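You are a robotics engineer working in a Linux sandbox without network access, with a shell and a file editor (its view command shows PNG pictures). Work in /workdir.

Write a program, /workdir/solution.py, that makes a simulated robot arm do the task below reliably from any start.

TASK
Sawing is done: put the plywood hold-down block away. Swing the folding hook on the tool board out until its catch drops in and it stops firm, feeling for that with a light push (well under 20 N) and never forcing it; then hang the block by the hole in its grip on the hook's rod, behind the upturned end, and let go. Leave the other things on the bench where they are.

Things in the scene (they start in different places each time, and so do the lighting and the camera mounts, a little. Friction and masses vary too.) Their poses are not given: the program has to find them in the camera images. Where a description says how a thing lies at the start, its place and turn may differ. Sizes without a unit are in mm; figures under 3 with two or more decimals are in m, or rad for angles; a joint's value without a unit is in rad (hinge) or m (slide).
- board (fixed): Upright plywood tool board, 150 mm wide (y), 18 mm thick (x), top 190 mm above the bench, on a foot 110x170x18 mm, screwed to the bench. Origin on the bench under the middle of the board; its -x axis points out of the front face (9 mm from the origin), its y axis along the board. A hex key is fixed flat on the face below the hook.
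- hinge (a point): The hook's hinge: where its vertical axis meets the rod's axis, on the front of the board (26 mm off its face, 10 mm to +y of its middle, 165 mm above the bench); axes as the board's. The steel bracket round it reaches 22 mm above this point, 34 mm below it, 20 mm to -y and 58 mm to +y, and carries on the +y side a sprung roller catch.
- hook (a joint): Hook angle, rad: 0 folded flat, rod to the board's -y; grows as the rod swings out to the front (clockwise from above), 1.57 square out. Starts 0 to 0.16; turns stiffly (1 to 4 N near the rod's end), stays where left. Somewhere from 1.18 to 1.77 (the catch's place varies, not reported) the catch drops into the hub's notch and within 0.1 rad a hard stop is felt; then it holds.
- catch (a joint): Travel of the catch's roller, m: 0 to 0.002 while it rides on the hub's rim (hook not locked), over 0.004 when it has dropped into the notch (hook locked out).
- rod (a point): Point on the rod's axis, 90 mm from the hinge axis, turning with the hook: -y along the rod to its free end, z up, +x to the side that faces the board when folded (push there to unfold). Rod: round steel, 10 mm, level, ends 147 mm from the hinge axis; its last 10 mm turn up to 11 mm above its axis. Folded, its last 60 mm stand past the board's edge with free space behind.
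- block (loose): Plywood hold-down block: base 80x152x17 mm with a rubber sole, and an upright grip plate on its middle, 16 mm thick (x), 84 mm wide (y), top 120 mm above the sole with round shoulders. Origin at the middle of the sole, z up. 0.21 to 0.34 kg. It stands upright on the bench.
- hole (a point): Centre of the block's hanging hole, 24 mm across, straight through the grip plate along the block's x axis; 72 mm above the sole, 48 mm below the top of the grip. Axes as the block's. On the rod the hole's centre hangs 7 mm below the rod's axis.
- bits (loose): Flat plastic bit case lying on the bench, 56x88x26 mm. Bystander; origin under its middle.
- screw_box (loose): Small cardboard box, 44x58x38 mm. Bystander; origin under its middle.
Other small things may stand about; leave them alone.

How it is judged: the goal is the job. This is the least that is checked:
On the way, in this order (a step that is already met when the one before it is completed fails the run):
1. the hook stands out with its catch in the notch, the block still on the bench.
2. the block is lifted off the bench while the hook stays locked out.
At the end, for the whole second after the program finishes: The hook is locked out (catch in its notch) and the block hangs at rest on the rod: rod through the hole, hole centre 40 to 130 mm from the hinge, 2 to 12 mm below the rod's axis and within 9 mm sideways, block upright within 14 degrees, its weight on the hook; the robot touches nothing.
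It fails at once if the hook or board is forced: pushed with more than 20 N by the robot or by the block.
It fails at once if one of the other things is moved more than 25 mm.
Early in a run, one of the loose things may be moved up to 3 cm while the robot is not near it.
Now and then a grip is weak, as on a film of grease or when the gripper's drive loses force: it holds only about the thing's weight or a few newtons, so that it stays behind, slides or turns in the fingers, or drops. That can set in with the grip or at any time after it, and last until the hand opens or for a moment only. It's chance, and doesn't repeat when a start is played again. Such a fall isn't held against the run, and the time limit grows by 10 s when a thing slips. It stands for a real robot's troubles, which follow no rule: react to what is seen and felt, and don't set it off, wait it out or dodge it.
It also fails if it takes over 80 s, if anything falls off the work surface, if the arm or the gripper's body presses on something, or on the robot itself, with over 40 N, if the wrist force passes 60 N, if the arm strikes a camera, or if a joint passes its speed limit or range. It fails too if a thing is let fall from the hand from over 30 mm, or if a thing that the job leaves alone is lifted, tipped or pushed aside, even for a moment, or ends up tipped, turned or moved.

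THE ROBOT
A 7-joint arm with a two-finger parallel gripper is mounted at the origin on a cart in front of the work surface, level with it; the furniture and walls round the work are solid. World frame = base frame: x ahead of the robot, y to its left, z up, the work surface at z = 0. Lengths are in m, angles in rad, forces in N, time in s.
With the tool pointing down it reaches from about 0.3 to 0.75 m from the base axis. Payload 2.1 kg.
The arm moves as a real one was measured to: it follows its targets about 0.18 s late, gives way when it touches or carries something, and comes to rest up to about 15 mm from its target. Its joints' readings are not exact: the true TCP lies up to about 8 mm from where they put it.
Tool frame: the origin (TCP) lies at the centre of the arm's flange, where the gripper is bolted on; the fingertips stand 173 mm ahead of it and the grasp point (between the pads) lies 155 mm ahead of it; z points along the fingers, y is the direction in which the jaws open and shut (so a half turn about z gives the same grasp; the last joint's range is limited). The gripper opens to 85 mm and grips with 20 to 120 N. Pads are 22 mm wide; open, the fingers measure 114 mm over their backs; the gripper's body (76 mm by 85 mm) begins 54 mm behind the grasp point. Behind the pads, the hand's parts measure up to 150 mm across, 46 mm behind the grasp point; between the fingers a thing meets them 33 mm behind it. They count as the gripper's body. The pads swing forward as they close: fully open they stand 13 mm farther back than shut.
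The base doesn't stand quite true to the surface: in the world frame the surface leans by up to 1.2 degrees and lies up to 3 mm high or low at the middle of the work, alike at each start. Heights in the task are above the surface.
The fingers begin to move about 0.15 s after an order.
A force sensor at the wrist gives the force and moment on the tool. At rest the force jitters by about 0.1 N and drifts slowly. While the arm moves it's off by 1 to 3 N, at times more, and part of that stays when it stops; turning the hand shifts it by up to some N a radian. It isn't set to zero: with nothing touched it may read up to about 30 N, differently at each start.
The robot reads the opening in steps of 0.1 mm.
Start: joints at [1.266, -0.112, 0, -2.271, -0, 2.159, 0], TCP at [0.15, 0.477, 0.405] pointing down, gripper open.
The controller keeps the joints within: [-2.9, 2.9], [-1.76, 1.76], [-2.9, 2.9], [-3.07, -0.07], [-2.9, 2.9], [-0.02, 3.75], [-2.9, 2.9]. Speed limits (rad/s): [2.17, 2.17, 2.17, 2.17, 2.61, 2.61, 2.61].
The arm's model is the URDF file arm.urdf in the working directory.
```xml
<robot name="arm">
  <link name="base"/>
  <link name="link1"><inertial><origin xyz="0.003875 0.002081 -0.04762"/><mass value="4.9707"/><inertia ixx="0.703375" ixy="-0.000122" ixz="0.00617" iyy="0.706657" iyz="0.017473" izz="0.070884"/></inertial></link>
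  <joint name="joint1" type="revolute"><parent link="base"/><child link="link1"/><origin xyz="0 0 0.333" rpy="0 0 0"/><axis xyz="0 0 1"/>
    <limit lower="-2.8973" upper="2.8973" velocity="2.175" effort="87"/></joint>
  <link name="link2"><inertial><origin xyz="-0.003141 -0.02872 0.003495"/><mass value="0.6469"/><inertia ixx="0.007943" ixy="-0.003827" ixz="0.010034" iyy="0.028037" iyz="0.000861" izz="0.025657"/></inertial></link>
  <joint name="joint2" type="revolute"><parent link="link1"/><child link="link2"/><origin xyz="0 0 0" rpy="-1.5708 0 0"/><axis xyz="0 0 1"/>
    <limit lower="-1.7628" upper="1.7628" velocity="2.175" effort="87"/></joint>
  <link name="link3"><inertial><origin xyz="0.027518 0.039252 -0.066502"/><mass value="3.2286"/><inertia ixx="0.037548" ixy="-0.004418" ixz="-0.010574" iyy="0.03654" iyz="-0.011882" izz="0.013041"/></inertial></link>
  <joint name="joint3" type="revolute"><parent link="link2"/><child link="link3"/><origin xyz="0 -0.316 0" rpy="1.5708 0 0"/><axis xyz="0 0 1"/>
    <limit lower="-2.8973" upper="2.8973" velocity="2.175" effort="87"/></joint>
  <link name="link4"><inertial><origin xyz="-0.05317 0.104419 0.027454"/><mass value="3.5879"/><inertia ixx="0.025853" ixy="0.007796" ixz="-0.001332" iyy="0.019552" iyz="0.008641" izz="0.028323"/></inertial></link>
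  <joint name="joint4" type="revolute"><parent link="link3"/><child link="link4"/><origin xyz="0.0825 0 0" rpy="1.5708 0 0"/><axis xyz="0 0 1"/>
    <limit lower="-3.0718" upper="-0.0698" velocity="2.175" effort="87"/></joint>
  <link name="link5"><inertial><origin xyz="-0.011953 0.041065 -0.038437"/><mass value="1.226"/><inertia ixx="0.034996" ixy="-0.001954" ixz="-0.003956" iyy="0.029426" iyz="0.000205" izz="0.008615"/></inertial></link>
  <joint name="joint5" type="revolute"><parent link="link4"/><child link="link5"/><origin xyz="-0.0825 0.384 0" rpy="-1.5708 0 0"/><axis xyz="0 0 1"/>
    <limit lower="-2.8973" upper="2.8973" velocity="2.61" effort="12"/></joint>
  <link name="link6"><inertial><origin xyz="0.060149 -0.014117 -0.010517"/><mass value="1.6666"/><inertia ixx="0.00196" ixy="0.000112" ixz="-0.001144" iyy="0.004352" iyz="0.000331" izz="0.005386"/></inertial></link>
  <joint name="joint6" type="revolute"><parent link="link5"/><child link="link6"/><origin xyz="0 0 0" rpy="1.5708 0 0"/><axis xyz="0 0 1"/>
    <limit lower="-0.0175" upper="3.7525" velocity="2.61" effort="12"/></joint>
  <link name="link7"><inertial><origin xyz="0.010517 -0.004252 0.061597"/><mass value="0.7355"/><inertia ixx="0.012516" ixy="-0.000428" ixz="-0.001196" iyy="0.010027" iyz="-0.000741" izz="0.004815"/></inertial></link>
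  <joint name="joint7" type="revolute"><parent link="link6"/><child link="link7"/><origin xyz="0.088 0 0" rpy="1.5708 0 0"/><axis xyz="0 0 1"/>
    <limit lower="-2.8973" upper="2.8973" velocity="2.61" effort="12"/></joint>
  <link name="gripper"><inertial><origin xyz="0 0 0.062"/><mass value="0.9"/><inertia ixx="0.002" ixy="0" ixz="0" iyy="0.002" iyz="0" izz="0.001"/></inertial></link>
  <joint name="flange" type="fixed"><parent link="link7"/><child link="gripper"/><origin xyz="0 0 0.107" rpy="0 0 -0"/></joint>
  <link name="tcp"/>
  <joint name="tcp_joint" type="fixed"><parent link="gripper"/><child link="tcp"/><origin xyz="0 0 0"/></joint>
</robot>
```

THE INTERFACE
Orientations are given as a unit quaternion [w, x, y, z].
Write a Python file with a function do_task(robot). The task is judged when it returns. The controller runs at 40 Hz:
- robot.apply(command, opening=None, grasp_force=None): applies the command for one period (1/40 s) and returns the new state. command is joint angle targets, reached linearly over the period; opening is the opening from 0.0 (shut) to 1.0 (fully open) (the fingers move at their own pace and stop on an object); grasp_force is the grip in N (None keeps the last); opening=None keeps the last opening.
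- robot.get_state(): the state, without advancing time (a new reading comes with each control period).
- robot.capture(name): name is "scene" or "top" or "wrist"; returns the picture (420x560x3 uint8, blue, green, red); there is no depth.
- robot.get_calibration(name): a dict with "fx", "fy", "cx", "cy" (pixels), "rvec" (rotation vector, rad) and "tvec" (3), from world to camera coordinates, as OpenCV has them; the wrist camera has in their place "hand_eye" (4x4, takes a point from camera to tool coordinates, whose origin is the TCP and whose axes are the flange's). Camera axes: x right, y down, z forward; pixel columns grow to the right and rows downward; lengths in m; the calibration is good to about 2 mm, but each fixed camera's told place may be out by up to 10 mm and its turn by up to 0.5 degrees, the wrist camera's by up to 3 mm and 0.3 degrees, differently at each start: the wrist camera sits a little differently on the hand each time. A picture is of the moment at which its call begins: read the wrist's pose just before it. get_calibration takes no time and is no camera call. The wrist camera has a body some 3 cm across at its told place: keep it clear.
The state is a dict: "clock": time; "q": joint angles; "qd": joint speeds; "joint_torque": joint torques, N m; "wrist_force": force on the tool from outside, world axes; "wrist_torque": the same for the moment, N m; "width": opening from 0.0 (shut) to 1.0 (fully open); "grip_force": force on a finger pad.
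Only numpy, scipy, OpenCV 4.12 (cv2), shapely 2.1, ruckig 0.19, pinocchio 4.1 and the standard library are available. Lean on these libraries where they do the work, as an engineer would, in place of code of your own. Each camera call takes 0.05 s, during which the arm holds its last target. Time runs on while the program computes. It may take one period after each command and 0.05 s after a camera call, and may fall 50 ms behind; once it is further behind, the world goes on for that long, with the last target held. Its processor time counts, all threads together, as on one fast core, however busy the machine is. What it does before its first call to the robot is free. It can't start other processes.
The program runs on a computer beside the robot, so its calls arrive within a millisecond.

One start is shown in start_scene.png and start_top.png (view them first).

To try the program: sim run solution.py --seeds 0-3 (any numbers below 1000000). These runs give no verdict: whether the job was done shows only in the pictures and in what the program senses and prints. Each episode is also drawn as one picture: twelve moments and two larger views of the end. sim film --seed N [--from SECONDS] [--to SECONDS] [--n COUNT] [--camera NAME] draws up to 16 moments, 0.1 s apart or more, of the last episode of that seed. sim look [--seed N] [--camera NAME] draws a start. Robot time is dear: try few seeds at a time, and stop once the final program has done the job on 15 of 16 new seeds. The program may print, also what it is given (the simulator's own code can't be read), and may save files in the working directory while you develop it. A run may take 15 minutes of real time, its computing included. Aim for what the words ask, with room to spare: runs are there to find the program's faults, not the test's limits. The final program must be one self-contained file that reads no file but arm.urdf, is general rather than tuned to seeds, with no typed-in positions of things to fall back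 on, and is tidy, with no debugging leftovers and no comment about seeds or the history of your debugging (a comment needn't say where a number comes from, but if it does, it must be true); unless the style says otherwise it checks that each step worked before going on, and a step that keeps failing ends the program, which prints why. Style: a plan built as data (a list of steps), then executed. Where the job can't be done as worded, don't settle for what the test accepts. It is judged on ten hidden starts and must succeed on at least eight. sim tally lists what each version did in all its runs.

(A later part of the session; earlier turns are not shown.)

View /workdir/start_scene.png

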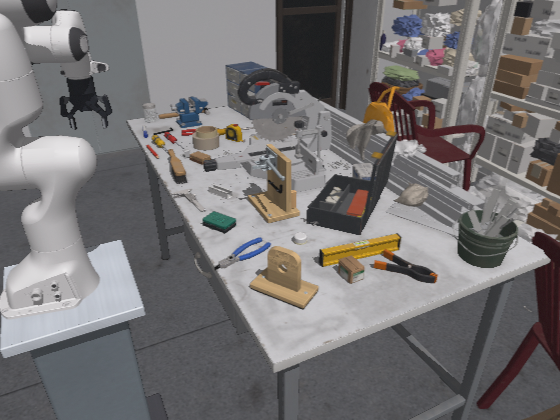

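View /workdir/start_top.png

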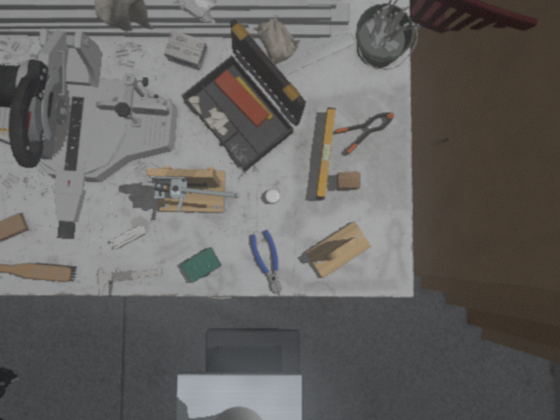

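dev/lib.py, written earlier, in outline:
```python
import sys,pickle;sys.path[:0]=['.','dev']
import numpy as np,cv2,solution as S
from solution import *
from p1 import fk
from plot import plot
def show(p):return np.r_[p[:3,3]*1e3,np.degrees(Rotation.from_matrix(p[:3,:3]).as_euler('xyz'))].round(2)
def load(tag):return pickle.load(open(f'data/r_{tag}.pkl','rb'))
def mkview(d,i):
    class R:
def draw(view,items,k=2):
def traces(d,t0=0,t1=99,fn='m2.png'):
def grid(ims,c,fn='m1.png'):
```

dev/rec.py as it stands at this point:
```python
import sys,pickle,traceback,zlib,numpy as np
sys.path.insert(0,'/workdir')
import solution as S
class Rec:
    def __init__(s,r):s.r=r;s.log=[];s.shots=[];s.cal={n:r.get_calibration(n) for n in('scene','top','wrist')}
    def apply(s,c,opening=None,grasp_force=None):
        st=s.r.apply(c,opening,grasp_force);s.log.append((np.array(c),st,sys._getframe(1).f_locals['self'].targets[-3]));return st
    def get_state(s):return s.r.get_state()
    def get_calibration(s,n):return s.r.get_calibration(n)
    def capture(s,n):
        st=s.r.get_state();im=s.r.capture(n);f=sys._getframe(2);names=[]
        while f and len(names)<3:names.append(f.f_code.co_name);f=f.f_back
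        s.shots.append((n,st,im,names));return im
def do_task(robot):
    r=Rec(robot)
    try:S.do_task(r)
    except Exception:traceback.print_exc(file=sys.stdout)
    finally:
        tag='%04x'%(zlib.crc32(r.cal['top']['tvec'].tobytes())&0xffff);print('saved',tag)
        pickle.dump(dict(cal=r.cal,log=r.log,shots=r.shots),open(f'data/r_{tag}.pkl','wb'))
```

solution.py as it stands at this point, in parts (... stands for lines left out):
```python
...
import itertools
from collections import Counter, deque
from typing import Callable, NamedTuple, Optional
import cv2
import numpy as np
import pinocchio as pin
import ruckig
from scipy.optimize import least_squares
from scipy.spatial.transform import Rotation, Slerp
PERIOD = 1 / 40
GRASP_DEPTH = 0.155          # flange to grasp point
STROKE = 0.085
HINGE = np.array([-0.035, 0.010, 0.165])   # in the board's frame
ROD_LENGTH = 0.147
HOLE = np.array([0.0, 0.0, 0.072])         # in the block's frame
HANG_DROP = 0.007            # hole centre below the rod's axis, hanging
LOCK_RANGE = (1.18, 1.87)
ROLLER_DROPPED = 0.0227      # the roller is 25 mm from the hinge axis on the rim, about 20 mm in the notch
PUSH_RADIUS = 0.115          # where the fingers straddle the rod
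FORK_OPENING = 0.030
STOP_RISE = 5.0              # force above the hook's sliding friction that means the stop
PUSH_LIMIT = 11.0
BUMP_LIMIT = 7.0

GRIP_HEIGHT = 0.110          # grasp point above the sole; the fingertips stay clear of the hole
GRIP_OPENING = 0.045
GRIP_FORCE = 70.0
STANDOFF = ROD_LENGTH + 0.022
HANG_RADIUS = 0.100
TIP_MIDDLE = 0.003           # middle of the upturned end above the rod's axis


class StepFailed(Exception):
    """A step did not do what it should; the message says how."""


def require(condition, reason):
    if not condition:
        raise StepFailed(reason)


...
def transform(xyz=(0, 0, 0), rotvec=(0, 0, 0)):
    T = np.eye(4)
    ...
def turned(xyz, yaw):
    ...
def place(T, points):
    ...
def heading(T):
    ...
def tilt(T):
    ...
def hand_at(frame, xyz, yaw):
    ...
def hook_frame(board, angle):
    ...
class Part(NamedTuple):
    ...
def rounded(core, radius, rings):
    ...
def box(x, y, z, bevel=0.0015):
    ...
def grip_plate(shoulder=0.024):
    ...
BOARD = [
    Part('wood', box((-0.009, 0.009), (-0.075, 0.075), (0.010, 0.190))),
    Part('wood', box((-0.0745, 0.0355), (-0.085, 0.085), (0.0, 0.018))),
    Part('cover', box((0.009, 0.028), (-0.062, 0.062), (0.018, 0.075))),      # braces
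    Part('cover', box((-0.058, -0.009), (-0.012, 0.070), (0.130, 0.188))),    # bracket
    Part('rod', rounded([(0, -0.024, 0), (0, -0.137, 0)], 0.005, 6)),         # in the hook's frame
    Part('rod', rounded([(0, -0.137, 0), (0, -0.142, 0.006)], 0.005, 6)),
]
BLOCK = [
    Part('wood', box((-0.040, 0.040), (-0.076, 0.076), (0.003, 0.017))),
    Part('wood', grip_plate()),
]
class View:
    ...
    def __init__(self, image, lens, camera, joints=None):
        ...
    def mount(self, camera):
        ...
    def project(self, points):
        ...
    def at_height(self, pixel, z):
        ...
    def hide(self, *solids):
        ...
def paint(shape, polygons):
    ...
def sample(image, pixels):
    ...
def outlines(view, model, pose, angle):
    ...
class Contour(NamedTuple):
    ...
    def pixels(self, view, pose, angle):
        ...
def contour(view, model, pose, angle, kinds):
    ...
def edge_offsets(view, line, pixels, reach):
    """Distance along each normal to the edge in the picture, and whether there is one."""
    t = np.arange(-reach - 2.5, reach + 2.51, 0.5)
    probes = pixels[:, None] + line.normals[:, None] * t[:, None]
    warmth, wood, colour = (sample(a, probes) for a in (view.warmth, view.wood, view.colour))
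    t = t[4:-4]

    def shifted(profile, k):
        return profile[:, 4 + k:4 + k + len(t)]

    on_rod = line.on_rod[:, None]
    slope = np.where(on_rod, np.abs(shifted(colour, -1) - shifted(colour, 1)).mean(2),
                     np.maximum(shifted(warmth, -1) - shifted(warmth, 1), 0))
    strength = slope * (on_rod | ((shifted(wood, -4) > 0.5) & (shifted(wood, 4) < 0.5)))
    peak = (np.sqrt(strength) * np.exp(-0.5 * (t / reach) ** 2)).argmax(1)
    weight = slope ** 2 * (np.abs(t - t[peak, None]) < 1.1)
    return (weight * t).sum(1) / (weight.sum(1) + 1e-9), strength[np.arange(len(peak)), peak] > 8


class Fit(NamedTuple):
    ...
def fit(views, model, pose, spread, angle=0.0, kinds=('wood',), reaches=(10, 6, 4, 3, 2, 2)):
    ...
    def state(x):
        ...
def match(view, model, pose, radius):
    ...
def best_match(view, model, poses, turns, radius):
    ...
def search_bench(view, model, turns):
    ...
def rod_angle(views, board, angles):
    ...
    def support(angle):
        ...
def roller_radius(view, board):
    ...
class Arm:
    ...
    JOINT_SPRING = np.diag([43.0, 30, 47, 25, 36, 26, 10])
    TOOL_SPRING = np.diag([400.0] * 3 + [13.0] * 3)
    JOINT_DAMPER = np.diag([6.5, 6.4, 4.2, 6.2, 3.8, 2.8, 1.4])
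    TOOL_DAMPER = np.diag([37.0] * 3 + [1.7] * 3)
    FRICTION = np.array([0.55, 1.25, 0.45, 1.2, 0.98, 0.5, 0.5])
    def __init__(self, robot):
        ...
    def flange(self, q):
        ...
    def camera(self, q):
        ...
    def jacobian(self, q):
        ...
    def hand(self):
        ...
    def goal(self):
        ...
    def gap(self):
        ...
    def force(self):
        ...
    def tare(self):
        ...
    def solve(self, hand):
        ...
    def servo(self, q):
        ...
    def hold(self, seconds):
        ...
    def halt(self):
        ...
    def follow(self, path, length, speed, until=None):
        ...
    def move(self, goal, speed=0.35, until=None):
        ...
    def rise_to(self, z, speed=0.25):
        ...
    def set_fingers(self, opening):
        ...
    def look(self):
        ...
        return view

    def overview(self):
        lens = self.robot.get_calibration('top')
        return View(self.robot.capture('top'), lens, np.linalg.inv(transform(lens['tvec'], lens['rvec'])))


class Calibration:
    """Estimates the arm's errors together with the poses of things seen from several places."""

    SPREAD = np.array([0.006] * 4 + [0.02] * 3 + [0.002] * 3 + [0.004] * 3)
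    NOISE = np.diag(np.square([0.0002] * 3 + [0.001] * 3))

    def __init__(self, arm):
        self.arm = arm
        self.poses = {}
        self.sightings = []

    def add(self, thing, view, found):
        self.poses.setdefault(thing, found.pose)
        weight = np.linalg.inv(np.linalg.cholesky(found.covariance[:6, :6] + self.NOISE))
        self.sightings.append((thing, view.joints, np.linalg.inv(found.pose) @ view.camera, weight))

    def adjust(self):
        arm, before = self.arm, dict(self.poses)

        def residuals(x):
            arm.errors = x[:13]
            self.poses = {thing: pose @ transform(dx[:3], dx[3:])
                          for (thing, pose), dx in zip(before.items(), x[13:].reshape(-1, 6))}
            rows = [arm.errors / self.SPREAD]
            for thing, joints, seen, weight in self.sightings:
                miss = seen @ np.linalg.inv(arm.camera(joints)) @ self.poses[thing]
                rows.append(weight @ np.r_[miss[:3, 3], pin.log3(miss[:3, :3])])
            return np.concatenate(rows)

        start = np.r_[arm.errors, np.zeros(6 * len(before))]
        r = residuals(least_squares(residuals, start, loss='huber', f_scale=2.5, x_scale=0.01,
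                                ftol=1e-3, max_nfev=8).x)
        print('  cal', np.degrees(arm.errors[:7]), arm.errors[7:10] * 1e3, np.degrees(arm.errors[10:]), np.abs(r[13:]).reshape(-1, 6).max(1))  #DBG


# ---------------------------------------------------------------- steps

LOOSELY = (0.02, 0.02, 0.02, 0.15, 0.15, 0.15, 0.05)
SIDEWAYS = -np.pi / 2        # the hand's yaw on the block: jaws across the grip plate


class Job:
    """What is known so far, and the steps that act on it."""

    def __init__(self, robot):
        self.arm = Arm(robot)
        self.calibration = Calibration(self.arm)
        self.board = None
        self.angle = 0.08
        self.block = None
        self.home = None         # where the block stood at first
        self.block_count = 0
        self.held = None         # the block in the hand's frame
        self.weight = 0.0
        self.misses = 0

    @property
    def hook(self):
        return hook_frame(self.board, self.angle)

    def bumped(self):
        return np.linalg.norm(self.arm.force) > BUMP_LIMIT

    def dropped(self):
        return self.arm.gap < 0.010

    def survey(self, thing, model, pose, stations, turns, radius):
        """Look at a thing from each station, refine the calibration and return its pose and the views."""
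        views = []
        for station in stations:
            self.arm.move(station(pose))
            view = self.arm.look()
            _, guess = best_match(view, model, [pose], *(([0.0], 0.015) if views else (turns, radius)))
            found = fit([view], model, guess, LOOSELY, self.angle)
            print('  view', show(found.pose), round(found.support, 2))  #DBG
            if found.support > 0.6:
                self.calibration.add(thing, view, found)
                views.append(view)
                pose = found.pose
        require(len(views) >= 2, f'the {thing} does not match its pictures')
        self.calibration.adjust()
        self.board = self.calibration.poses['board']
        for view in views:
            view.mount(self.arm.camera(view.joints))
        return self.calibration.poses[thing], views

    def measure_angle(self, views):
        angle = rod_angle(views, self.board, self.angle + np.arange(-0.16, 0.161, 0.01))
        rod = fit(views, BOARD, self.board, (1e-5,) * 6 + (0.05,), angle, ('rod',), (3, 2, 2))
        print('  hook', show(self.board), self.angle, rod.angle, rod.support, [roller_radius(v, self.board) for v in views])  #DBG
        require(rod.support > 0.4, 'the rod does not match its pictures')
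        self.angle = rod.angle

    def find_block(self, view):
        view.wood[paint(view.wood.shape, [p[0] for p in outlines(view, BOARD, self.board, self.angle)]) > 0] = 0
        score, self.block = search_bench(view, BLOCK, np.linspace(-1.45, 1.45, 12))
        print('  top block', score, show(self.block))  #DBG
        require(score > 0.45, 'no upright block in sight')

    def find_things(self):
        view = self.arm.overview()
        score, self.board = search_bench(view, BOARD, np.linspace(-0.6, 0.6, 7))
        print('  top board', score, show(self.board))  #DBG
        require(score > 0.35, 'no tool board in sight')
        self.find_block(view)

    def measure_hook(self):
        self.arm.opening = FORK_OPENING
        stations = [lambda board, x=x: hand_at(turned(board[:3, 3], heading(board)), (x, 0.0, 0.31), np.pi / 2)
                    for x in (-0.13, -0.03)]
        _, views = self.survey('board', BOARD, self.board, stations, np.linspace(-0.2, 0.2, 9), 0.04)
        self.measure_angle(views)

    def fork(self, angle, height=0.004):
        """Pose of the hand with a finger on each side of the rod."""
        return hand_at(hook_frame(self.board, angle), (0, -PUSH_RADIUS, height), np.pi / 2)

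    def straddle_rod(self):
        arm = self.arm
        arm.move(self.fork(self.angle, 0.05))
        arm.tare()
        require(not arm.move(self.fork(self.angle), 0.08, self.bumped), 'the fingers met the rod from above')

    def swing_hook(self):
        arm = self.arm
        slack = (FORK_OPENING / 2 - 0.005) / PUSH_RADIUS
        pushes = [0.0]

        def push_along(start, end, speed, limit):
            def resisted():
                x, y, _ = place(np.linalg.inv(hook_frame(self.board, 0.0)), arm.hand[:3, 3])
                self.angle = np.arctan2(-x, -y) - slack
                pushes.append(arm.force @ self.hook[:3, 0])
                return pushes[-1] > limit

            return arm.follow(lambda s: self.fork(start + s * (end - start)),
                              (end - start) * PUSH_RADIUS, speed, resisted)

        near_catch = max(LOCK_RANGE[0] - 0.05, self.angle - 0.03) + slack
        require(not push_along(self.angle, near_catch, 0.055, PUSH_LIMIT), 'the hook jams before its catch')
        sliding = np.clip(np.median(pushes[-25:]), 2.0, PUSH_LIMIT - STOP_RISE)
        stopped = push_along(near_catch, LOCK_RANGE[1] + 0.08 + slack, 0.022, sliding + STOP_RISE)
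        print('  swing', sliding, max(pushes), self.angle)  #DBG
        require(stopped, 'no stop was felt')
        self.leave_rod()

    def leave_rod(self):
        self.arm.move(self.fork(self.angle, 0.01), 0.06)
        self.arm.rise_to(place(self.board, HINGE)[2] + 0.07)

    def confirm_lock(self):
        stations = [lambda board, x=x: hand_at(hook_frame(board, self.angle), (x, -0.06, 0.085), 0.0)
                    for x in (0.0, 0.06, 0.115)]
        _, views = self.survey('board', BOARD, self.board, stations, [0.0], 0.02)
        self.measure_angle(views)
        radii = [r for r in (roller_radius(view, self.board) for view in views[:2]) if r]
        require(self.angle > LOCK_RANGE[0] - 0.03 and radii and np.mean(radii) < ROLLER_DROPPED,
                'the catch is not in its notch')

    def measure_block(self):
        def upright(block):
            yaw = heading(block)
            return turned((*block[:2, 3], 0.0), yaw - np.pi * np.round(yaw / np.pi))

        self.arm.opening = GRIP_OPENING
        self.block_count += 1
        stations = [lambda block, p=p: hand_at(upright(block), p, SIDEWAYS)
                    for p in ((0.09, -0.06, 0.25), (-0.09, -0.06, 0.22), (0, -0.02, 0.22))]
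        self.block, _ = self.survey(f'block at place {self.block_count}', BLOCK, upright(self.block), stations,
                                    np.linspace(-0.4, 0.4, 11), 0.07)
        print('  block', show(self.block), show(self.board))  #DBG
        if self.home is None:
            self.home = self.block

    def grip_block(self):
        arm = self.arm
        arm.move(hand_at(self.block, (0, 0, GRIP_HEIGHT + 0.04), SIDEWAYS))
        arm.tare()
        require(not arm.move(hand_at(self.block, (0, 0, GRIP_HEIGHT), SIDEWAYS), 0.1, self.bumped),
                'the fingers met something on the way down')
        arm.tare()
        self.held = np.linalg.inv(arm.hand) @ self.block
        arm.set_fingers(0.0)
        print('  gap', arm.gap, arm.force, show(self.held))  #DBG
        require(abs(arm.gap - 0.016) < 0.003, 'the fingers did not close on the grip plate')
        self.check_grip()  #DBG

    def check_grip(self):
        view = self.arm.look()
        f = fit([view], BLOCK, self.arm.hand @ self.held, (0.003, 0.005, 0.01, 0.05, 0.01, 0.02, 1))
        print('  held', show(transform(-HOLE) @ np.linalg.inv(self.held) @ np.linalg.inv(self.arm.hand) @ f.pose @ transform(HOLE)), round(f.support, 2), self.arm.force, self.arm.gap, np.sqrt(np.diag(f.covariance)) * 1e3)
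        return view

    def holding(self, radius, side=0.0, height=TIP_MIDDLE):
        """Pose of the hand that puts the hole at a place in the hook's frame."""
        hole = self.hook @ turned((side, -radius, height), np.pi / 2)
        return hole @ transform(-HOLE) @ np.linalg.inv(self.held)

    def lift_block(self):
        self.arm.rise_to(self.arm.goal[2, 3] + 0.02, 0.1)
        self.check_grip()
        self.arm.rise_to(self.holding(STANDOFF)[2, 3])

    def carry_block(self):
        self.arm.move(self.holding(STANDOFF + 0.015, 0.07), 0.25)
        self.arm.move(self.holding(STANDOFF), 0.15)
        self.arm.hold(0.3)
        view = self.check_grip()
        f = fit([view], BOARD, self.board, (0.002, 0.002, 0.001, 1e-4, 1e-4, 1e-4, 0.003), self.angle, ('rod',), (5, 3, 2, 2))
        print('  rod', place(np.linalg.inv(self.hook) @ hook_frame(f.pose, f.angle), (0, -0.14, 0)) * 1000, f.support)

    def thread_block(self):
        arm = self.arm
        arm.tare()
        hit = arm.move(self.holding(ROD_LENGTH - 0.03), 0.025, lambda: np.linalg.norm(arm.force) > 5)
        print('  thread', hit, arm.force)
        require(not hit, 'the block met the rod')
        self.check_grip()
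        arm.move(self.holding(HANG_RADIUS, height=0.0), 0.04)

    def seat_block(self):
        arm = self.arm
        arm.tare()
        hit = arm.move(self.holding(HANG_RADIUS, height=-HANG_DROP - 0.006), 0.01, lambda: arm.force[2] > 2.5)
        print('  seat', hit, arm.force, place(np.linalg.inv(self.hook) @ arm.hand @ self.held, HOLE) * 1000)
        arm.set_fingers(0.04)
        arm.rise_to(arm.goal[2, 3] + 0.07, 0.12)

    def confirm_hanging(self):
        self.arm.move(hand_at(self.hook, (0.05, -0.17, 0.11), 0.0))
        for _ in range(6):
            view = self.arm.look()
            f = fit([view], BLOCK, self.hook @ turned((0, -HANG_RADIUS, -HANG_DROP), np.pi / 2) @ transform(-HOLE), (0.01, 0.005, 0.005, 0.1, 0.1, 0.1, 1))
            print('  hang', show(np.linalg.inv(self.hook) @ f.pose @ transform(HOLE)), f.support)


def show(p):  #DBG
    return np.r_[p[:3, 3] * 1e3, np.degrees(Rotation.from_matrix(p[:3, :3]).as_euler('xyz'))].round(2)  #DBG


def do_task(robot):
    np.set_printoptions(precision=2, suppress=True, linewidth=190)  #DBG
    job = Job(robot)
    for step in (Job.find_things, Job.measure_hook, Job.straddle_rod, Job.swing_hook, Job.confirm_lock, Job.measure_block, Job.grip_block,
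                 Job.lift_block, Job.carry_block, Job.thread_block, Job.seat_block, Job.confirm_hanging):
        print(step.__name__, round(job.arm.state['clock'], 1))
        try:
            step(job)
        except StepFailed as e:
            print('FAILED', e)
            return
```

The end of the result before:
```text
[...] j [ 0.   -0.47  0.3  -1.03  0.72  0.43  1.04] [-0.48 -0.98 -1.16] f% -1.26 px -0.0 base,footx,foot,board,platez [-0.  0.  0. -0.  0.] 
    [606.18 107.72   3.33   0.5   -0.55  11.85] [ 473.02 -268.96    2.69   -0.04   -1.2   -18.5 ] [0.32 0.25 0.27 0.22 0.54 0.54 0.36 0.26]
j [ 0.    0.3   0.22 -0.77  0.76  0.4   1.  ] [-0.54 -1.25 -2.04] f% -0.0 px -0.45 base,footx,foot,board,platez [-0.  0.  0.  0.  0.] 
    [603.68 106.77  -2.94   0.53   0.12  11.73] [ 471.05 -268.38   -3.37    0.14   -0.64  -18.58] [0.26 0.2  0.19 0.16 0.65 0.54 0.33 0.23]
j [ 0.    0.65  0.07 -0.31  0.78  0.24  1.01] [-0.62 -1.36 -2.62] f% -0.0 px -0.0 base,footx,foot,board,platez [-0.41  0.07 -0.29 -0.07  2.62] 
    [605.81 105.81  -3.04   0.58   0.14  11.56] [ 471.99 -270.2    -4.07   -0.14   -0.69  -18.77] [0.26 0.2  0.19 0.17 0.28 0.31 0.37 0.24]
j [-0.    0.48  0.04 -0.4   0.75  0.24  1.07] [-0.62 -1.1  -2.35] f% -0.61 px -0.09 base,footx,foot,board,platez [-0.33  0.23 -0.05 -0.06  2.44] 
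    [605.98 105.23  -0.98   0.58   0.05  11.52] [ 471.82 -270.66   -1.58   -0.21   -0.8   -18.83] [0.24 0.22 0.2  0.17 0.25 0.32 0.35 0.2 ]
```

```bash
cd /workdir; python3 - <<'E'
s=open('solution.py').read()
def rep(a,b):
    global s
    assert s.count(a)==1,a
    s=s.replace(a,b)
rep('''    return (weight * t).sum(1) / (weight.sum(1) + 1e-9), strength[np.arange(len(peak)), peak] > 8
''','''    offsets = (weight * t).sum(1) / (weight.sum(1) + 1e-9) + np.where(line.on_rod, 0.0, EDGE_INSET)
    return offsets, strength[np.arange(len(peak)), peak] > 8
''')
rep("\n\nclass StepFailed","\nEDGE_INSET = 0.3             # pixels by which plywood's shaded, eased edges show inside their true place\n\n\nclass StepFailed")
i=s.index("        start = np.r_[arm.errors");j=s.index("        print('  cal'")
s=s[:i]+'''        x = np.r_[arm.errors, np.zeros(6 * len(before))]
        r = residuals(least_squares(residuals, x, method='lm', xtol=1e-4, ftol=1e-4).x)
'''+s[j:]
open('solution.py','w').write(s)
E
cat > dev/t9.py <<'E'
from lib import *
import io,contextlib,time
def replay(tag):
    d=load(tag);it=iter(d['shots']);cur=[d['shots'][0]]
    class R:
        get_state=lambda s:cur[0][1]
        get_calibration=lambda s,n:d['cal'][n]
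        capture=lambda s,n:cur[0][2]
    j=Job(R());a=j.arm;next(it)
    a.hold=lambda t:cur.__setitem__(0,next(it));a.move=lambda *a,**k:False
    j.find_things();j.measure_hook();j.angle={'dee8':1.27,'8530':1.53}[tag];j.confirm_lock();j.measure_block()
    L=[l[1] for l in d['log']];k=next(i for i,l in enumerate(L) if l['grip_force']>10);a.state=L[k-12];j.held=np.linalg.inv(a.hand)@j.block
    k=max(i for i,l in enumerate(L) if l['grip_force']>30);a.state=L[k-6]
    return place(np.linalg.inv(j.hook)@a.hand@j.held,HOLE)*1e3
for ins in (0,.3,.5):
    S.EDGE_INSET=ins
    for tag in('dee8','8530'):
        o=io.StringIO()
        with contextlib.redirect_stdout(o):r=replay(tag)
        print(ins,tag,r);print('\n'.join([l for l in o.getvalue().split('\n') if 'cal' in l or '  block' in l][-2:]))
E
python3 dev/t9.py
```

```text
0 dee8 [   0.95 -101.27   -5.52]
  cal [-0.   -0.02 -0.08 -0.38  0.65  0.24  1.28] [-1.66 -2.29 -0.88] [0.07 0.23 0.16] [0.43 0.64 1.92 0.26 0.65 0.55 0.84 0.95]
  block [ 532.75 -352.07   -2.1     0.26    0.08   18.38] [623.66  64.96   0.37   0.38   0.14 -12.33]
0 8530 [  0.29 -99.18  -4.94]
  cal [-0.    0.32  0.14 -0.56  0.74  0.75  0.98] [ 0.73 -1.87 -1.04] [0.07 0.4  0.16] [2.03 7.68 1.3  0.47 0.7  5.18 5.07 2.13]
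  block [ 475.42 -271.84   -5.03    0.28   -1.08  -18.61] [609.84 107.04  -2.16   0.5   -0.43  11.71]
0.3 dee8 [   0.15 -100.86   -4.96]
  cal [-0.    0.15  0.01 -0.22  0.8  -0.22  1.11] [-1.73 -2.31 -0.86] [0.03 0.2  0.14] [0.56 0.33 1.9  0.27 0.62 0.61 0.84 0.9 ]
  block [ 531.03 -348.7    -1.52    0.63    0.25   18.6 ] [619.59  66.78  -0.51   0.35   0.71 -12.13]
0.3 8530 [ -0.36 -98.62  -5.11]
  cal [ 0.    0.59  0.2  -0.13  0.93  0.18  0.75] [ 0.53 -2.07 -0.87] [0.05 0.39 0.15] [2.13 8.74 0.9  0.59 0.73 1.04 1.22 0.97]
  block [ 474.56 -269.21   -4.54    0.49   -0.    -18.45] [607.15 108.8   -1.95   0.67   0.03  11.89]
0.5 dee8 [  -0.31 -100.71   -4.5 ]
  cal [ 0.    0.23  0.04 -0.11  0.87 -0.51  1.01] [-1.71 -2.26 -0.82] [0.01 0.17 0.13] [0.82 0.54 1.74 0.41 0.65 0.74 1.05 0.68]
  block [ 529.84 -346.94   -0.77    0.88    0.32   18.71] [617.15  67.6   -0.8    0.32   1.05 -12.03]
0.5 8530 [  -0.42 -100.43   -4.18]
  cal [ 0.    0.33  0.08 -0.33  0.87 -0.12  0.93] [ 1.68 -1.83 -0.61] [0.05 0.06 0.03] [1.18 0.83 0.5  0.23 0.45 5.54 5.1  0.79]
  block [ 470.24 -268.69   -2.19    0.45   -0.21  -18.67] [602.89 106.13  -2.5    0.63   0.73  11.67]
```

```bash
cd /workdir; python3 - <<'E'
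s=open('solution.py').read()
i=s.index("class Calibration:")
s=s[:i]+'''class Calibration:
    """Estimates the arm's errors together with the poses of things seen from several places."""

    SPREAD = np.array([0.006] * 4 + [0.02] * 3 + [0.002] * 3 + [0.004] * 3)
    NOISE = np.diag(np.square([0.0002] * 3 + [0.001] * 3))

    def __init__(self, arm):
        self.arm = arm
        self.poses = {}
        self.sightings = []

    def add(self, thing, view, found):
        self.poses.setdefault(thing, found.pose)
        weight = np.linalg.inv(np.linalg.cholesky(found.covariance[:6, :6] + self.NOISE))
        self.sightings.append((thing, view.joints, np.linalg.inv(found.pose) @ view.camera, weight))

    def misfits(self):
        rows = []
        for thing, joints, seen, weight in self.sightings:
            miss = seen @ np.linalg.inv(self.arm.camera(joints)) @ self.poses[thing]
            rows.append(weight @ np.r_[miss[:3, 3], pin.log3(miss[:3, :3])])
        return np.array(rows)

    def adjust(self):
        """Least squares over all sightings, in which those that disagree with the rest count for little."""
        before = dict(self.poses)

        def residuals(x, trust):
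            self.arm.errors = x[:13]
            self.poses = {thing: pose @ transform(dx[:3], dx[3:])
                          for (thing, pose), dx in zip(before.items(), x[13:].reshape(-1, 6))}
            return np.r_[x[:13] / self.SPREAD, (trust * self.misfits()).ravel()]

        x, trust = np.r_[self.arm.errors, np.zeros(6 * len(before))], 1.0
        for _ in range(3):
            x = least_squares(residuals, x, args=(trust,), method='lm', xtol=1e-3, ftol=1e-3).x
            residuals(x, trust)
            trust = 1 / np.hypot(1, np.linalg.norm(self.misfits(), axis=1, keepdims=True) / 3)
        print('  cal', np.degrees(x[:7]), x[7:10] * 1e3, np.linalg.norm(self.misfits(), axis=1).round(1))  #DBG


# ---------------------------------------------------------------- steps

LOOSELY = (0.02, 0.02, 0.02, 0.15, 0.15, 0.15, 0.05)
IN_THE_PADS = (0.002, 0.01, 0.02, 0.15, 0.005, 0.01, 0.05)
SIDEWAYS = -np.pi / 2        # the hand's yaw on the block: jaws across the grip plate
AIMS = ((0.0, 0.0), (0.0, 0.003), (0.0, -0.003), (0.004, 0.0), (-0.004, 0.0))   # tried in turn: side, height


class Job:
    """What is known so far, and the steps that act on it."""

    def __init__(self, robot):
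        self.arm = Arm(robot)
        self.calibration = Calibration(self.arm)
        self.board = None
        self.angle = 0.08
        self.block = None
        self.places = 0          # how many resting places of the block have been measured
        self.home = None         # the first of them: a free patch of bench
        self.held = None         # the block in the hand's frame
        self.misses = 0

    @property
    def hook(self):
        return hook_frame(self.board, self.angle)

    def hole_place(self, block):
        """The hole's distance along the rod, to its side and above it."""
        side, along, height = place(np.linalg.inv(self.hook) @ block, HOLE)
        return -along, side, height

    def block_at(self, radius, side=0.0, height=TIP_MIDDLE):
        """The upright block, square to the rod, with its hole at a given place."""
        return self.hook @ turned((side, -radius, height), np.pi / 2) @ transform(-HOLE)

    def bumped(self):
        return np.linalg.norm(self.arm.force) > BUMP_LIMIT

    def dropped(self):
        return self.arm.gap < 0.010

    def survey(self, thing, model, pose, stations, turns, radius):
        """Look at a thing from each station and refine the calibration; returns its pose and the views."""
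        views = []
        for station in stations:
            self.arm.move(station(pose))
            view = self.arm.look()
            if model is BLOCK:
                self.hide_board(view)
            _, guess = best_match(view, model, [pose], *(([0.0], 0.015) if views else (turns, radius)))
            found = fit([view], model, guess, LOOSELY, self.angle)
            print('  view', show(found.pose), round(found.support, 2))  #DBG
            if found.support > 0.6:
                self.calibration.add(thing, view, found)
                views.append(view)
                pose = found.pose
        require(len(views) >= 2, f'the {thing} does not match its pictures')
        self.calibration.adjust()
        self.board = self.calibration.poses['board']
        for view in views:
            view.mount(self.arm.camera(view.joints))
        return self.calibration.poses[thing], views

    def hide_board(self, view):
        view.hide(*(place(self.hook if part.kind == 'rod' else self.board, part.points) for part in BOARD))

    # -- the hook

    def find_things(self):
        view = self.arm.overview()
        score, self.board = search_bench(view, BOARD, np.linspace(-0.6, 0.6, 7))
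        print('  top board', score, show(self.board))  #DBG
        require(score > 0.35, 'no tool board in sight')
        self.find_block(view)

    def find_block(self, view):
        self.hide_board(view)
        view.wood[view.hidden > 0] = 0
        score, self.block = search_bench(view, BLOCK, np.linspace(-1.45, 1.45, 12))
        print('  top block', score, show(self.block))  #DBG
        require(score > 0.45, 'no upright block in sight')

    def measure_angle(self, views):
        angle = rod_angle(views, self.board, self.angle + np.arange(-0.16, 0.161, 0.01))
        rod = fit(views, BOARD, self.board, (1e-5,) * 6 + (0.05,), angle, ('rod',), (3, 2, 2))
        print('  hook', show(self.board), np.r_[self.angle, rod.angle, rod.support], np.array([roller_radius(v, self.board) or 0 for v in views]) * 1e3)  #DBG
        require(rod.support > 0.4, 'the rod does not match its pictures')
        self.angle = rod.angle

    def measure_hook(self):
        self.arm.opening = FORK_OPENING
        stations = [lambda board, p=p: hand_at(upright(board), p, np.pi / 2)
                    for p in ((-0.16, 0.02, 0.31), (-0.08, -0.02, 0.28))]
        _, views = self.survey('board', BOARD, self.board, stations, np.linspace(-0.2, 0.2, 9), 0.05)
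        self.measure_angle(views)

    def fork(self, angle, height=0.004):
        """Pose of the hand with a finger on each side of the rod."""
        return hand_at(hook_frame(self.board, angle), (0, -PUSH_RADIUS, height), np.pi / 2)

    def straddle_rod(self):
        self.arm.move(self.fork(self.angle, 0.05))
        self.arm.tare()
        require(not self.arm.move(self.fork(self.angle), 0.08, self.bumped), 'the fingers met the rod from above')

    def swing_hook(self):
        arm = self.arm
        slack = (FORK_OPENING / 2 - 0.005) / PUSH_RADIUS
        pushes = []

        def push_along(start, end, speed, limit):
            def resisted():
                x, y, _ = place(np.linalg.inv(hook_frame(self.board, 0.0)), arm.hand[:3, 3])
                self.angle = np.arctan2(-x, -y) - slack
                pushes.append(arm.force @ self.hook[:3, 0])
                return pushes[-1] > limit

            return arm.follow(lambda s: self.fork(start + s * (end - start)),
                              (end - start) * PUSH_RADIUS, speed, resisted)

        near_catch = max(LOCK_RANGE[0] - 0.05 + slack, self.angle)
        require(not push_along(self.angle, near_catch, 0.055, PUSH_LIMIT), 'the hook jams before its catch')
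        sliding = np.clip(np.median(pushes[-25:]), 2.5, PUSH_LIMIT - STOP_RISE)
        stopped = push_along(near_catch, LOCK_RANGE[1] + 0.08 + slack, 0.022, sliding + STOP_RISE)
        print('  swing', np.r_[sliding, max(pushes), self.angle])  #DBG
        require(stopped, 'no stop was felt')

    def leave_rod(self):
        self.arm.move(self.fork(self.angle, 0.01), 0.06)
        self.rise_clear()

    def rise_clear(self):
        self.arm.rise_to(self.board[2, 3] + CLEAR_HEIGHT)

    def confirm_lock(self):
        stations = [lambda board, x=x: hand_at(hook_frame(board, self.angle), (x, -0.06, 0.085), 0.0)
                    for x in (0.0, 0.06, 0.115)]
        _, views = self.survey('board', BOARD, self.board, stations, [0.0], 0.02)
        self.measure_angle(views)
        radii = [r for r in (roller_radius(view, self.board) for view in views[:2]) if r]
        require(self.angle > LOCK_RANGE[0] - 0.03 and radii and np.mean(radii) < ROLLER_DROPPED,
                'the catch is not in its notch')

    # -- the block

    def measure_block(self):
        self.arm.opening = GRIP_OPENING
        self.places += 1
        stations = [lambda block, p=p: hand_at(upright(block), p, SIDEWAYS)
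                    for p in ((-0.06, -0.06, 0.27), (-0.11, -0.06, CLEAR_HEIGHT), (0.0, -0.01, CLEAR_HEIGHT))]
        self.block, _ = self.survey(f'block at place {self.places}', BLOCK, upright(self.block), stations,
                                    np.linspace(-0.4, 0.4, 11), 0.07)
        print('  block', show(self.block), show(self.board))  #DBG
        if self.home is None:
            self.home = self.block

    def grip_block(self):
        arm = self.arm
        arm.move(hand_at(self.block, (0, 0, GRIP_HEIGHT + 0.04), SIDEWAYS))
        arm.tare()
        require(not arm.move(hand_at(self.block, (0, 0, GRIP_HEIGHT), SIDEWAYS), 0.08, self.bumped),
                'the fingers met something on the way down')
        arm.tare()
        self.held = np.linalg.inv(arm.hand) @ self.block
        arm.set_fingers(0.0)
        require(abs(arm.gap - 0.016) < 0.003, 'the fingers did not close on the grip plate')

    def measure_slip(self):
        """Look at the block in the hand; returns how far its hole has moved since the last look."""
        require(not self.dropped(), 'the block is gone from the fingers')
        view = self.arm.look()
        self.hide_board(view)
        hand = self.arm.hand
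        found = fit([view], BLOCK, hand @ self.held, IN_THE_PADS)
        if found.support < 0.85:
            pivot = transform((0, 0, GRIP_HEIGHT))
            guesses = [hand @ self.held @ pivot @ transform((0, 0, -sink), (turn, 0, 0)) @ np.linalg.inv(pivot)
                       for sink in (0.0, 0.015) for turn in (-0.3, -0.12, 0.0, 0.12, 0.3)]
            found = max([found] + [fit([view], BLOCK, guess, IN_THE_PADS) for guess in guesses],
                        key=lambda f: f.support)
        held = np.linalg.inv(hand) @ found.pose
        slip = np.linalg.norm((place(held, HOLE) - place(self.held, HOLE))[[0, 2]])
        print('  held', show(transform(-HOLE) @ np.linalg.inv(self.held) @ held @ transform(HOLE)), round(found.support, 2), self.arm.force, round(self.arm.gap, 4), self.arm.state['grip_force'])  #DBG
        require(found.support > 0.6, 'the block is not seen in the fingers')
        if slip > SLIP_NOTICED:
            self.held = held
        return slip

    def carry_to(self, block, speed, until=None):
        """Move the held block to a pose; returns True if `until` cut the move short."""
        stopped = self.arm.move(block @ np.linalg.inv(self.held), speed,
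                                lambda: self.dropped() or (until is not None and until()))
        require(not self.dropped(), 'the block fell from the fingers')
        return stopped

    @property
    def carried(self):
        return self.arm.goal @ self.held

    def lift_block(self):
        self.carry_to(transform((0, 0, 0.02)) @ self.carried, 0.08)
        require(self.measure_slip() < SLIP_NOTICED, 'the block slid in the fingers')
        self.carry_to(transform((0, 0, self.block_at(STANDOFF)[2, 3] - self.carried[2, 3])) @ self.carried, 0.2)

    def way_in(self, block):
        """A place beyond the rod's end, on the side where `block` is."""
        return self.block_at(STANDOFF + 0.015, np.clip(self.hole_place(block)[1], -0.07, 0.07))

    def carry_block(self):
        self.carry_to(self.way_in(self.carried), 0.25)
        self.carry_to(self.block_at(STANDOFF), 0.12)
        self.misses = 0

    def confirm_grip(self):
        if self.measure_slip() > SLIP_NOTICED:
            self.misses = 0
            require(self.measure_slip() < SLIP_NOTICED, 'the block keeps sliding in the fingers')
        _, side, height = place(np.linalg.inv(self.held), (0, 0, 0))
        require(height < GRIP_HEIGHT + 0.016 and abs(side) < 0.02 and tilt(self.held) > np.pi - 0.35,
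                'the block has slid too far in the fingers')

    def thread_block(self):
        """Pass the hole over the rod's upturned end."""
        def touched():
            return np.linalg.norm(self.arm.force) > TOUCH_LIMIT

        side, height = AIMS[self.misses % len(AIMS)]
        radius = self.hole_place(self.carried)[0]
        self.misses += 1
        self.arm.tare()
        if radius > ROD_LENGTH:
            self.carry_to(self.block_at(STANDOFF, side, TIP_MIDDLE + height), 0.04)
            self.arm.tare()
        else:
            require(not self.carry_to(self.block_at(radius, side, TIP_MIDDLE + height), 0.015, touched),
                    'the block is caught on the rod')
        require(not self.carry_to(self.block_at(min(radius, PAST_TIP), side, TIP_MIDDLE + height), 0.025, touched),
                'the block met the rod')
        require(not self.carry_to(self.block_at(HANG_RADIUS, height=0.0), 0.035, touched),
                'the block rubs on the rod')

    def ease_off(self):
        """Take the load off after touching the rod."""
        radius, side, height = self.hole_place(self.carried)
        self.arm.move(self.block_at(radius + 0.002, side, height) @ np.linalg.inv(self.held), 0.02)

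    def seat_block(self):
        """Lower the block until the rod takes its weight."""
        self.arm.tare()
        self.arm.move(self.block_at(HANG_RADIUS, height=-HANG_DROP - 0.004) @ np.linalg.inv(self.held), 0.01,
                      lambda: self.arm.force[2] > 2.0)
        print('  seat', self.arm.force, np.array(self.hole_place(self.arm.hand @ self.held)) * 1000)  #DBG

    def let_go(self):
        self.arm.set_fingers(GRIP_OPENING)
        self.block = self.carried
        self.arm.move(self.arm.goal @ transform((0, 0, -0.05)), 0.12)
        self.rise_clear()

    def see_hanging(self):
        view = self.arm.look()
        self.hide_board(view)
        guesses = [self.block_at(r, height=-HANG_DROP) for r in (HANG_RADIUS, 0.085, 0.115, 0.128, 0.142)]
        best = None
        for guess in guesses:
            found = fit([view], BLOCK, guess, (0.01, 0.005, 0.005, 0.1, 0.1, 0.1, 0.05))
            best = max(filter(None, (best, found)), key=lambda f: f.support)
            if best.support > 0.85:
                break
        radius, side, height = self.hole_place(best.pose)
        print('  hang', np.r_[radius, side, height] * 1e3, np.degrees(tilt(best.pose)).round(2), round(best.support, 2))  #DBG
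        require(best.support > 0.6 and abs(side) < 0.008 and abs(height + HANG_DROP) < 0.005
                and 0.05 < radius < 0.128 and tilt(best.pose) < 0.2, 'the block is not hanging on the rod')
        return best.pose

    def confirm_hanging(self):
        self.arm.move(hand_at(self.hook, (0.05, -0.10, 0.11), 0.0))
        last = self.see_hanging()
        for _ in range(10):
            now = self.see_hanging()
            if np.linalg.norm((now - last)[:2, 3]) < 0.0006:
                return
            last = now
        raise StepFailed('the block keeps swinging')

    def set_block_down(self):
        """If the block is still in the fingers, stand it where it came from; then let go."""
        if not self.dropped():
            radius, side, _ = self.hole_place(self.carried)
            if radius < ROD_LENGTH and abs(side) < 0.02:
                self.seat_block()
            else:
                if np.linalg.norm((self.carried - self.home)[:2, 3]) > 0.03:
                    self.carry_to(transform((0, 0, self.block_at(STANDOFF)[2, 3] - self.carried[2, 3])) @ self.carried, 0.2)
                    if radius < STANDOFF + 0.03 and abs(side) < 0.05:
                        self.carry_to(self.way_in(self.home), 0.12)
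                    self.carry_to(transform((0, 0, 0.09)) @ self.home, 0.25)
                    self.carry_to(transform((0, 0, 0.04)) @ self.home, 0.2)
                self.arm.tare()
                self.carry_to(transform((0, 0, -0.003)) @ self.home, 0.035, lambda: self.arm.force[2] > 4.0)
        self.let_go()


def upright(pose):
    """The same place and heading on a level bench, of two opposite headings the one away from the robot."""
    yaw = heading(pose)
    return turned((*pose[:2, 3], 0.0), yaw - np.pi * np.round(yaw / np.pi))


def show(p):  #DBG
    return np.r_[p[:3, 3] * 1e3, np.degrees(Rotation.from_matrix(p[:3, :3]).as_euler('xyz'))].round(2)  #DBG


def do_task(robot):
    np.set_printoptions(precision=2, suppress=True, linewidth=190)  #DBG
    job = Job(robot)
    for step in (Job.find_things, Job.measure_hook, Job.straddle_rod, Job.swing_hook, Job.leave_rod, Job.confirm_lock, Job.measure_block, Job.grip_block,
                 Job.lift_block, Job.carry_block, Job.confirm_grip, Job.thread_block, Job.seat_block, Job.let_go, Job.confirm_hanging):
        print(step.__name__, round(job.arm.state['clock'], 1))
        try:
            step(job)
        except StepFailed as e:
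            print('FAILED', e)
            return
'''
s=s.replace("HANG_RADIUS = 0.100\n","PAST_TIP = 0.120\nHANG_RADIUS = 0.100\nTOUCH_LIMIT = 5.0\nSLIP_NOTICED = 0.0018\nCLEAR_HEIGHT = 0.235\n")
open('solution.py','w').write(s)
E
cat > dev/probe.py <<'E'
import sys;sys.path[:0]=['/workdir','/workdir/dev']
import rec,numpy as np
S=rec.S;seat=S.Job.seat_block
def probe(j):
    for sd,h in((0,.012),(0,-.012),(.012,0),(-.012,0)):
        j.arm.tare();hit=j.carry_to(j.block_at(.1,sd,h),.006,lambda:np.linalg.norm(j.arm.force)>2)
        print('  probe',hit,j.arm.force,np.array(j.hole_place(j.arm.hand@j.held))*1e3)
        j.carry_to(j.block_at(.1,0,0),.03)
    seat(j)
S.Job.seat_block=probe
do_task=rec.do_task
E
sim run dev/probe.py --seeds 2-3
```

```text
seed 2: ran (46.4 s, 0.25 s of it while the program computed)
  peaks (forces smoothed over 0.04 s; joint_speed as a share of its limit): {'wrist_N': 9.59, 'joint_speed': 0.55}
  printed:
    find_things 0.0
      top board 0.7846733331680298 [651.12  99.85   0.     0.     0.   -11.46]
      top block 0.9439560770988464 [ 579.19 -309.27    0.      0.      0.     28.39]
    measure_hook 0.0
      view [648.23  98.33   3.91  -0.    -0.16  -8.95] 1.0
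      view [645.83  96.25   1.75  -0.13   0.12  -8.96] 0.94
      cal [-0.    0.02  0.03 -0.03  0.63 -0.33  1.09] [-0.08 -0.04 -0.01] [0.5 0.6]
      hook [641.98  98.57   1.22   0.29   0.47 -10.34] [0.08 0.1  0.92] [24.62  0.  ]
    straddle_rod 3.9
    swing_hook 6.2
      swing [2.88 8.51 1.36]
    leave_rod 10.5
    confirm_lock 12.3
      view [644.07  93.45  -1.25   0.55   0.64 -10.16] 0.99
      view [643.55  93.01   1.37   0.43   0.33 -10.22] 1.0
      view [643.29  92.66   0.16   0.38   0.56 -10.26] 1.0
      cal [ 0.    0.07 -0.06 -0.09  0.65 -0.37  1.14] [-0.62 -2.84 -0.85] [0.7 0.9 1.8 0.5 0.9]
      hook [641.2   94.55  -0.09   0.31   0.56 -10.41] [1.36 1.39 0.98] [20.37 20.24 21.78]
    measure_block 16.6
      view [ 587.16 -301.91   -2.18   -0.04    0.5    27.87] 1.0
      view [ 588.73 -301.28   -2.45    0.56   -0.38   27.95] 0.9
      view [ 586.74 -301.68   -1.55    0.73    0.57   27.88] 0.99
      cal [-0.   -0.01 -0.   -0.12  0.7  -0.3   0.97] [-0.57 -2.92 -0.83] [0.7 0.9 2.1 0.5 1.1 1.  4.8 1.6]
      block [ 588.37 -300.97   -1.05    0.54   -0.24   28.14] [641.82  96.01   0.77   0.4    0.45 -10.21]
    grip_block 21.2
    lift_block 24.0
      held [-0.4   0.21 -0.31 -0.43 -0.   -0.15] 0.99 [ 0.08  0.09 -2.83] 0.015 69.82174463861156
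    carry_block 25.8
    confirm_grip 29.0
      held [-0.42  0.1  -0.53 -0.32 -0.   -0.16] 1.0 [ 0.05  0.18 -2.67] 0.015 69.79963638848858
    thread_block 29.2
    probe 32.9
      probe True [ 0.62  0.15 -2.2 ] [100.47  -0.08   6.52]
      probe True [-0.22  0.77  2.07] [99.3  -0.08 -5.21]
      probe True [ 0.49  2.13 -0.23] [98.85  7.16  0.43]
      probe True [-0.32 -2.15  0.16] [100.38  -7.35  -0.02]
      seat [-0.42 -1.04  2.43] [99.64 -0.15 -5.19]
    let_go 42.2
    confirm_hanging 43.8
      hang [99.91  0.22 -5.67] 0.87 0.99
      hang [99.63  0.62 -5.85] 1.14 1.0
    saved 66aa
seed 3: ran (46.28 s, 0.33 s of it while the program computed)
  peaks (forces smoothed over 0.04 s; joint_speed as a share of its limit): {'wrist_N': 9.54, 'joint_speed': 0.55}
  printed:
    find_things 0.0
      top board 0.7391829490661621 [614.66  68.14   0.     0.     0.    -5.73]
      top block 0.9104324579238892 [ 545.2  -272.93    0.      0.      0.     22.66]
    measure_hook 0.0
      view [620.76  78.04   5.87  -0.    -0.28  -3.16] 0.99
      view [618.75  75.85   4.13  -0.01  -0.14  -3.15] 0.95
      cal [-0.   -0.01 -0.   -0.03  0.77 -0.42  1.1 ] [-0.07 -0.06 -0.01] [0.3 0.4]
      hook [614.29  78.89   3.05   0.53   0.39  -4.65] [0.08 0.14 0.93] [24.81  0.  ]
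    straddle_rod 4.0
    swing_hook 6.2
      swing [3.16 8.46 1.45]
    leave_rod 10.9
    confirm_lock 12.7
      view [613.67  77.61   1.42   0.45   0.9   -4.62] 1.0
      view [613.86  77.14   2.64   0.37   0.64  -4.64] 1.0
      view [613.88  77.04   3.68   0.3    0.48  -4.61] 1.0
      cal [-0.    0.16 -0.09 -0.09  0.67 -0.47  1.1 ] [-0.74 -0.36 -0.13] [0.7 0.4 0.9 0.3 0.5]
      hook [611.94  76.33   0.13   0.33   0.8   -4.67] [1.45 1.46 0.92] [20.42 20.41 21.52]
    measure_block 17.0
      view [ 563.88 -272.5    -0.67    0.47    1.07   20.69] 1.0
      view [ 564.38 -272.67   -1.51    0.43    0.56   20.75] 1.0
      view [ 564.14 -272.39   -0.33    0.85    0.19   20.72] 1.0
      cal [-0.    0.22 -0.03 -0.15  0.72 -0.37  1.02] [-0.75 -0.42 -0.15] [0.7 0.4 0.8 0.4 0.5 2.5 2.4 1.6]
      block [ 564.47 -271.52   -1.86    0.7     0.72   20.84] [611.72  77.39  -0.77   0.37   0.82  -4.56]
    grip_block 21.4
    lift_block 24.2
      held [ 0.32  0.15 -0.21 -0.38  0.   -0.01] 0.99 [-0.15  0.18 -3.03] 0.0149 68.99508104484994
    carry_block 26.0
    confirm_grip 29.0
      held [ 0.4  -0.   -0.05 -0.39  0.    0.01] 0.98 [-0.14  0.04 -3.04] 0.0149 68.9749248221051
    thread_block 29.2
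    probe 32.8
      probe True [ 0.63  0.1  -2.14] [100.27  -0.     6.51]
      probe True [-0.37  1.24  1.79] [99.26 -0.05 -5.12]
      probe True [-0.16  2.06 -0.32] [99.36  6.99  0.12]
      probe True [-0.16 -2.08  0.15] [100.36  -7.42   0.19]
      seat [-0.72 -0.89  2.31] [99.76 -0.25 -5.21]
    let_go 42.1
    confirm_hanging 43.6
      hang [99.57 -0.16 -5.1 ] 0.91 0.99
      hang [99.54  0.04 -5.03] 1.03 0.99
    saved f937
seed 2 drawn, picture: /workdir/pics/film_7_2.png
seed 3 drawn, picture: /workdir/pics/film_7_3.png
2 run
```

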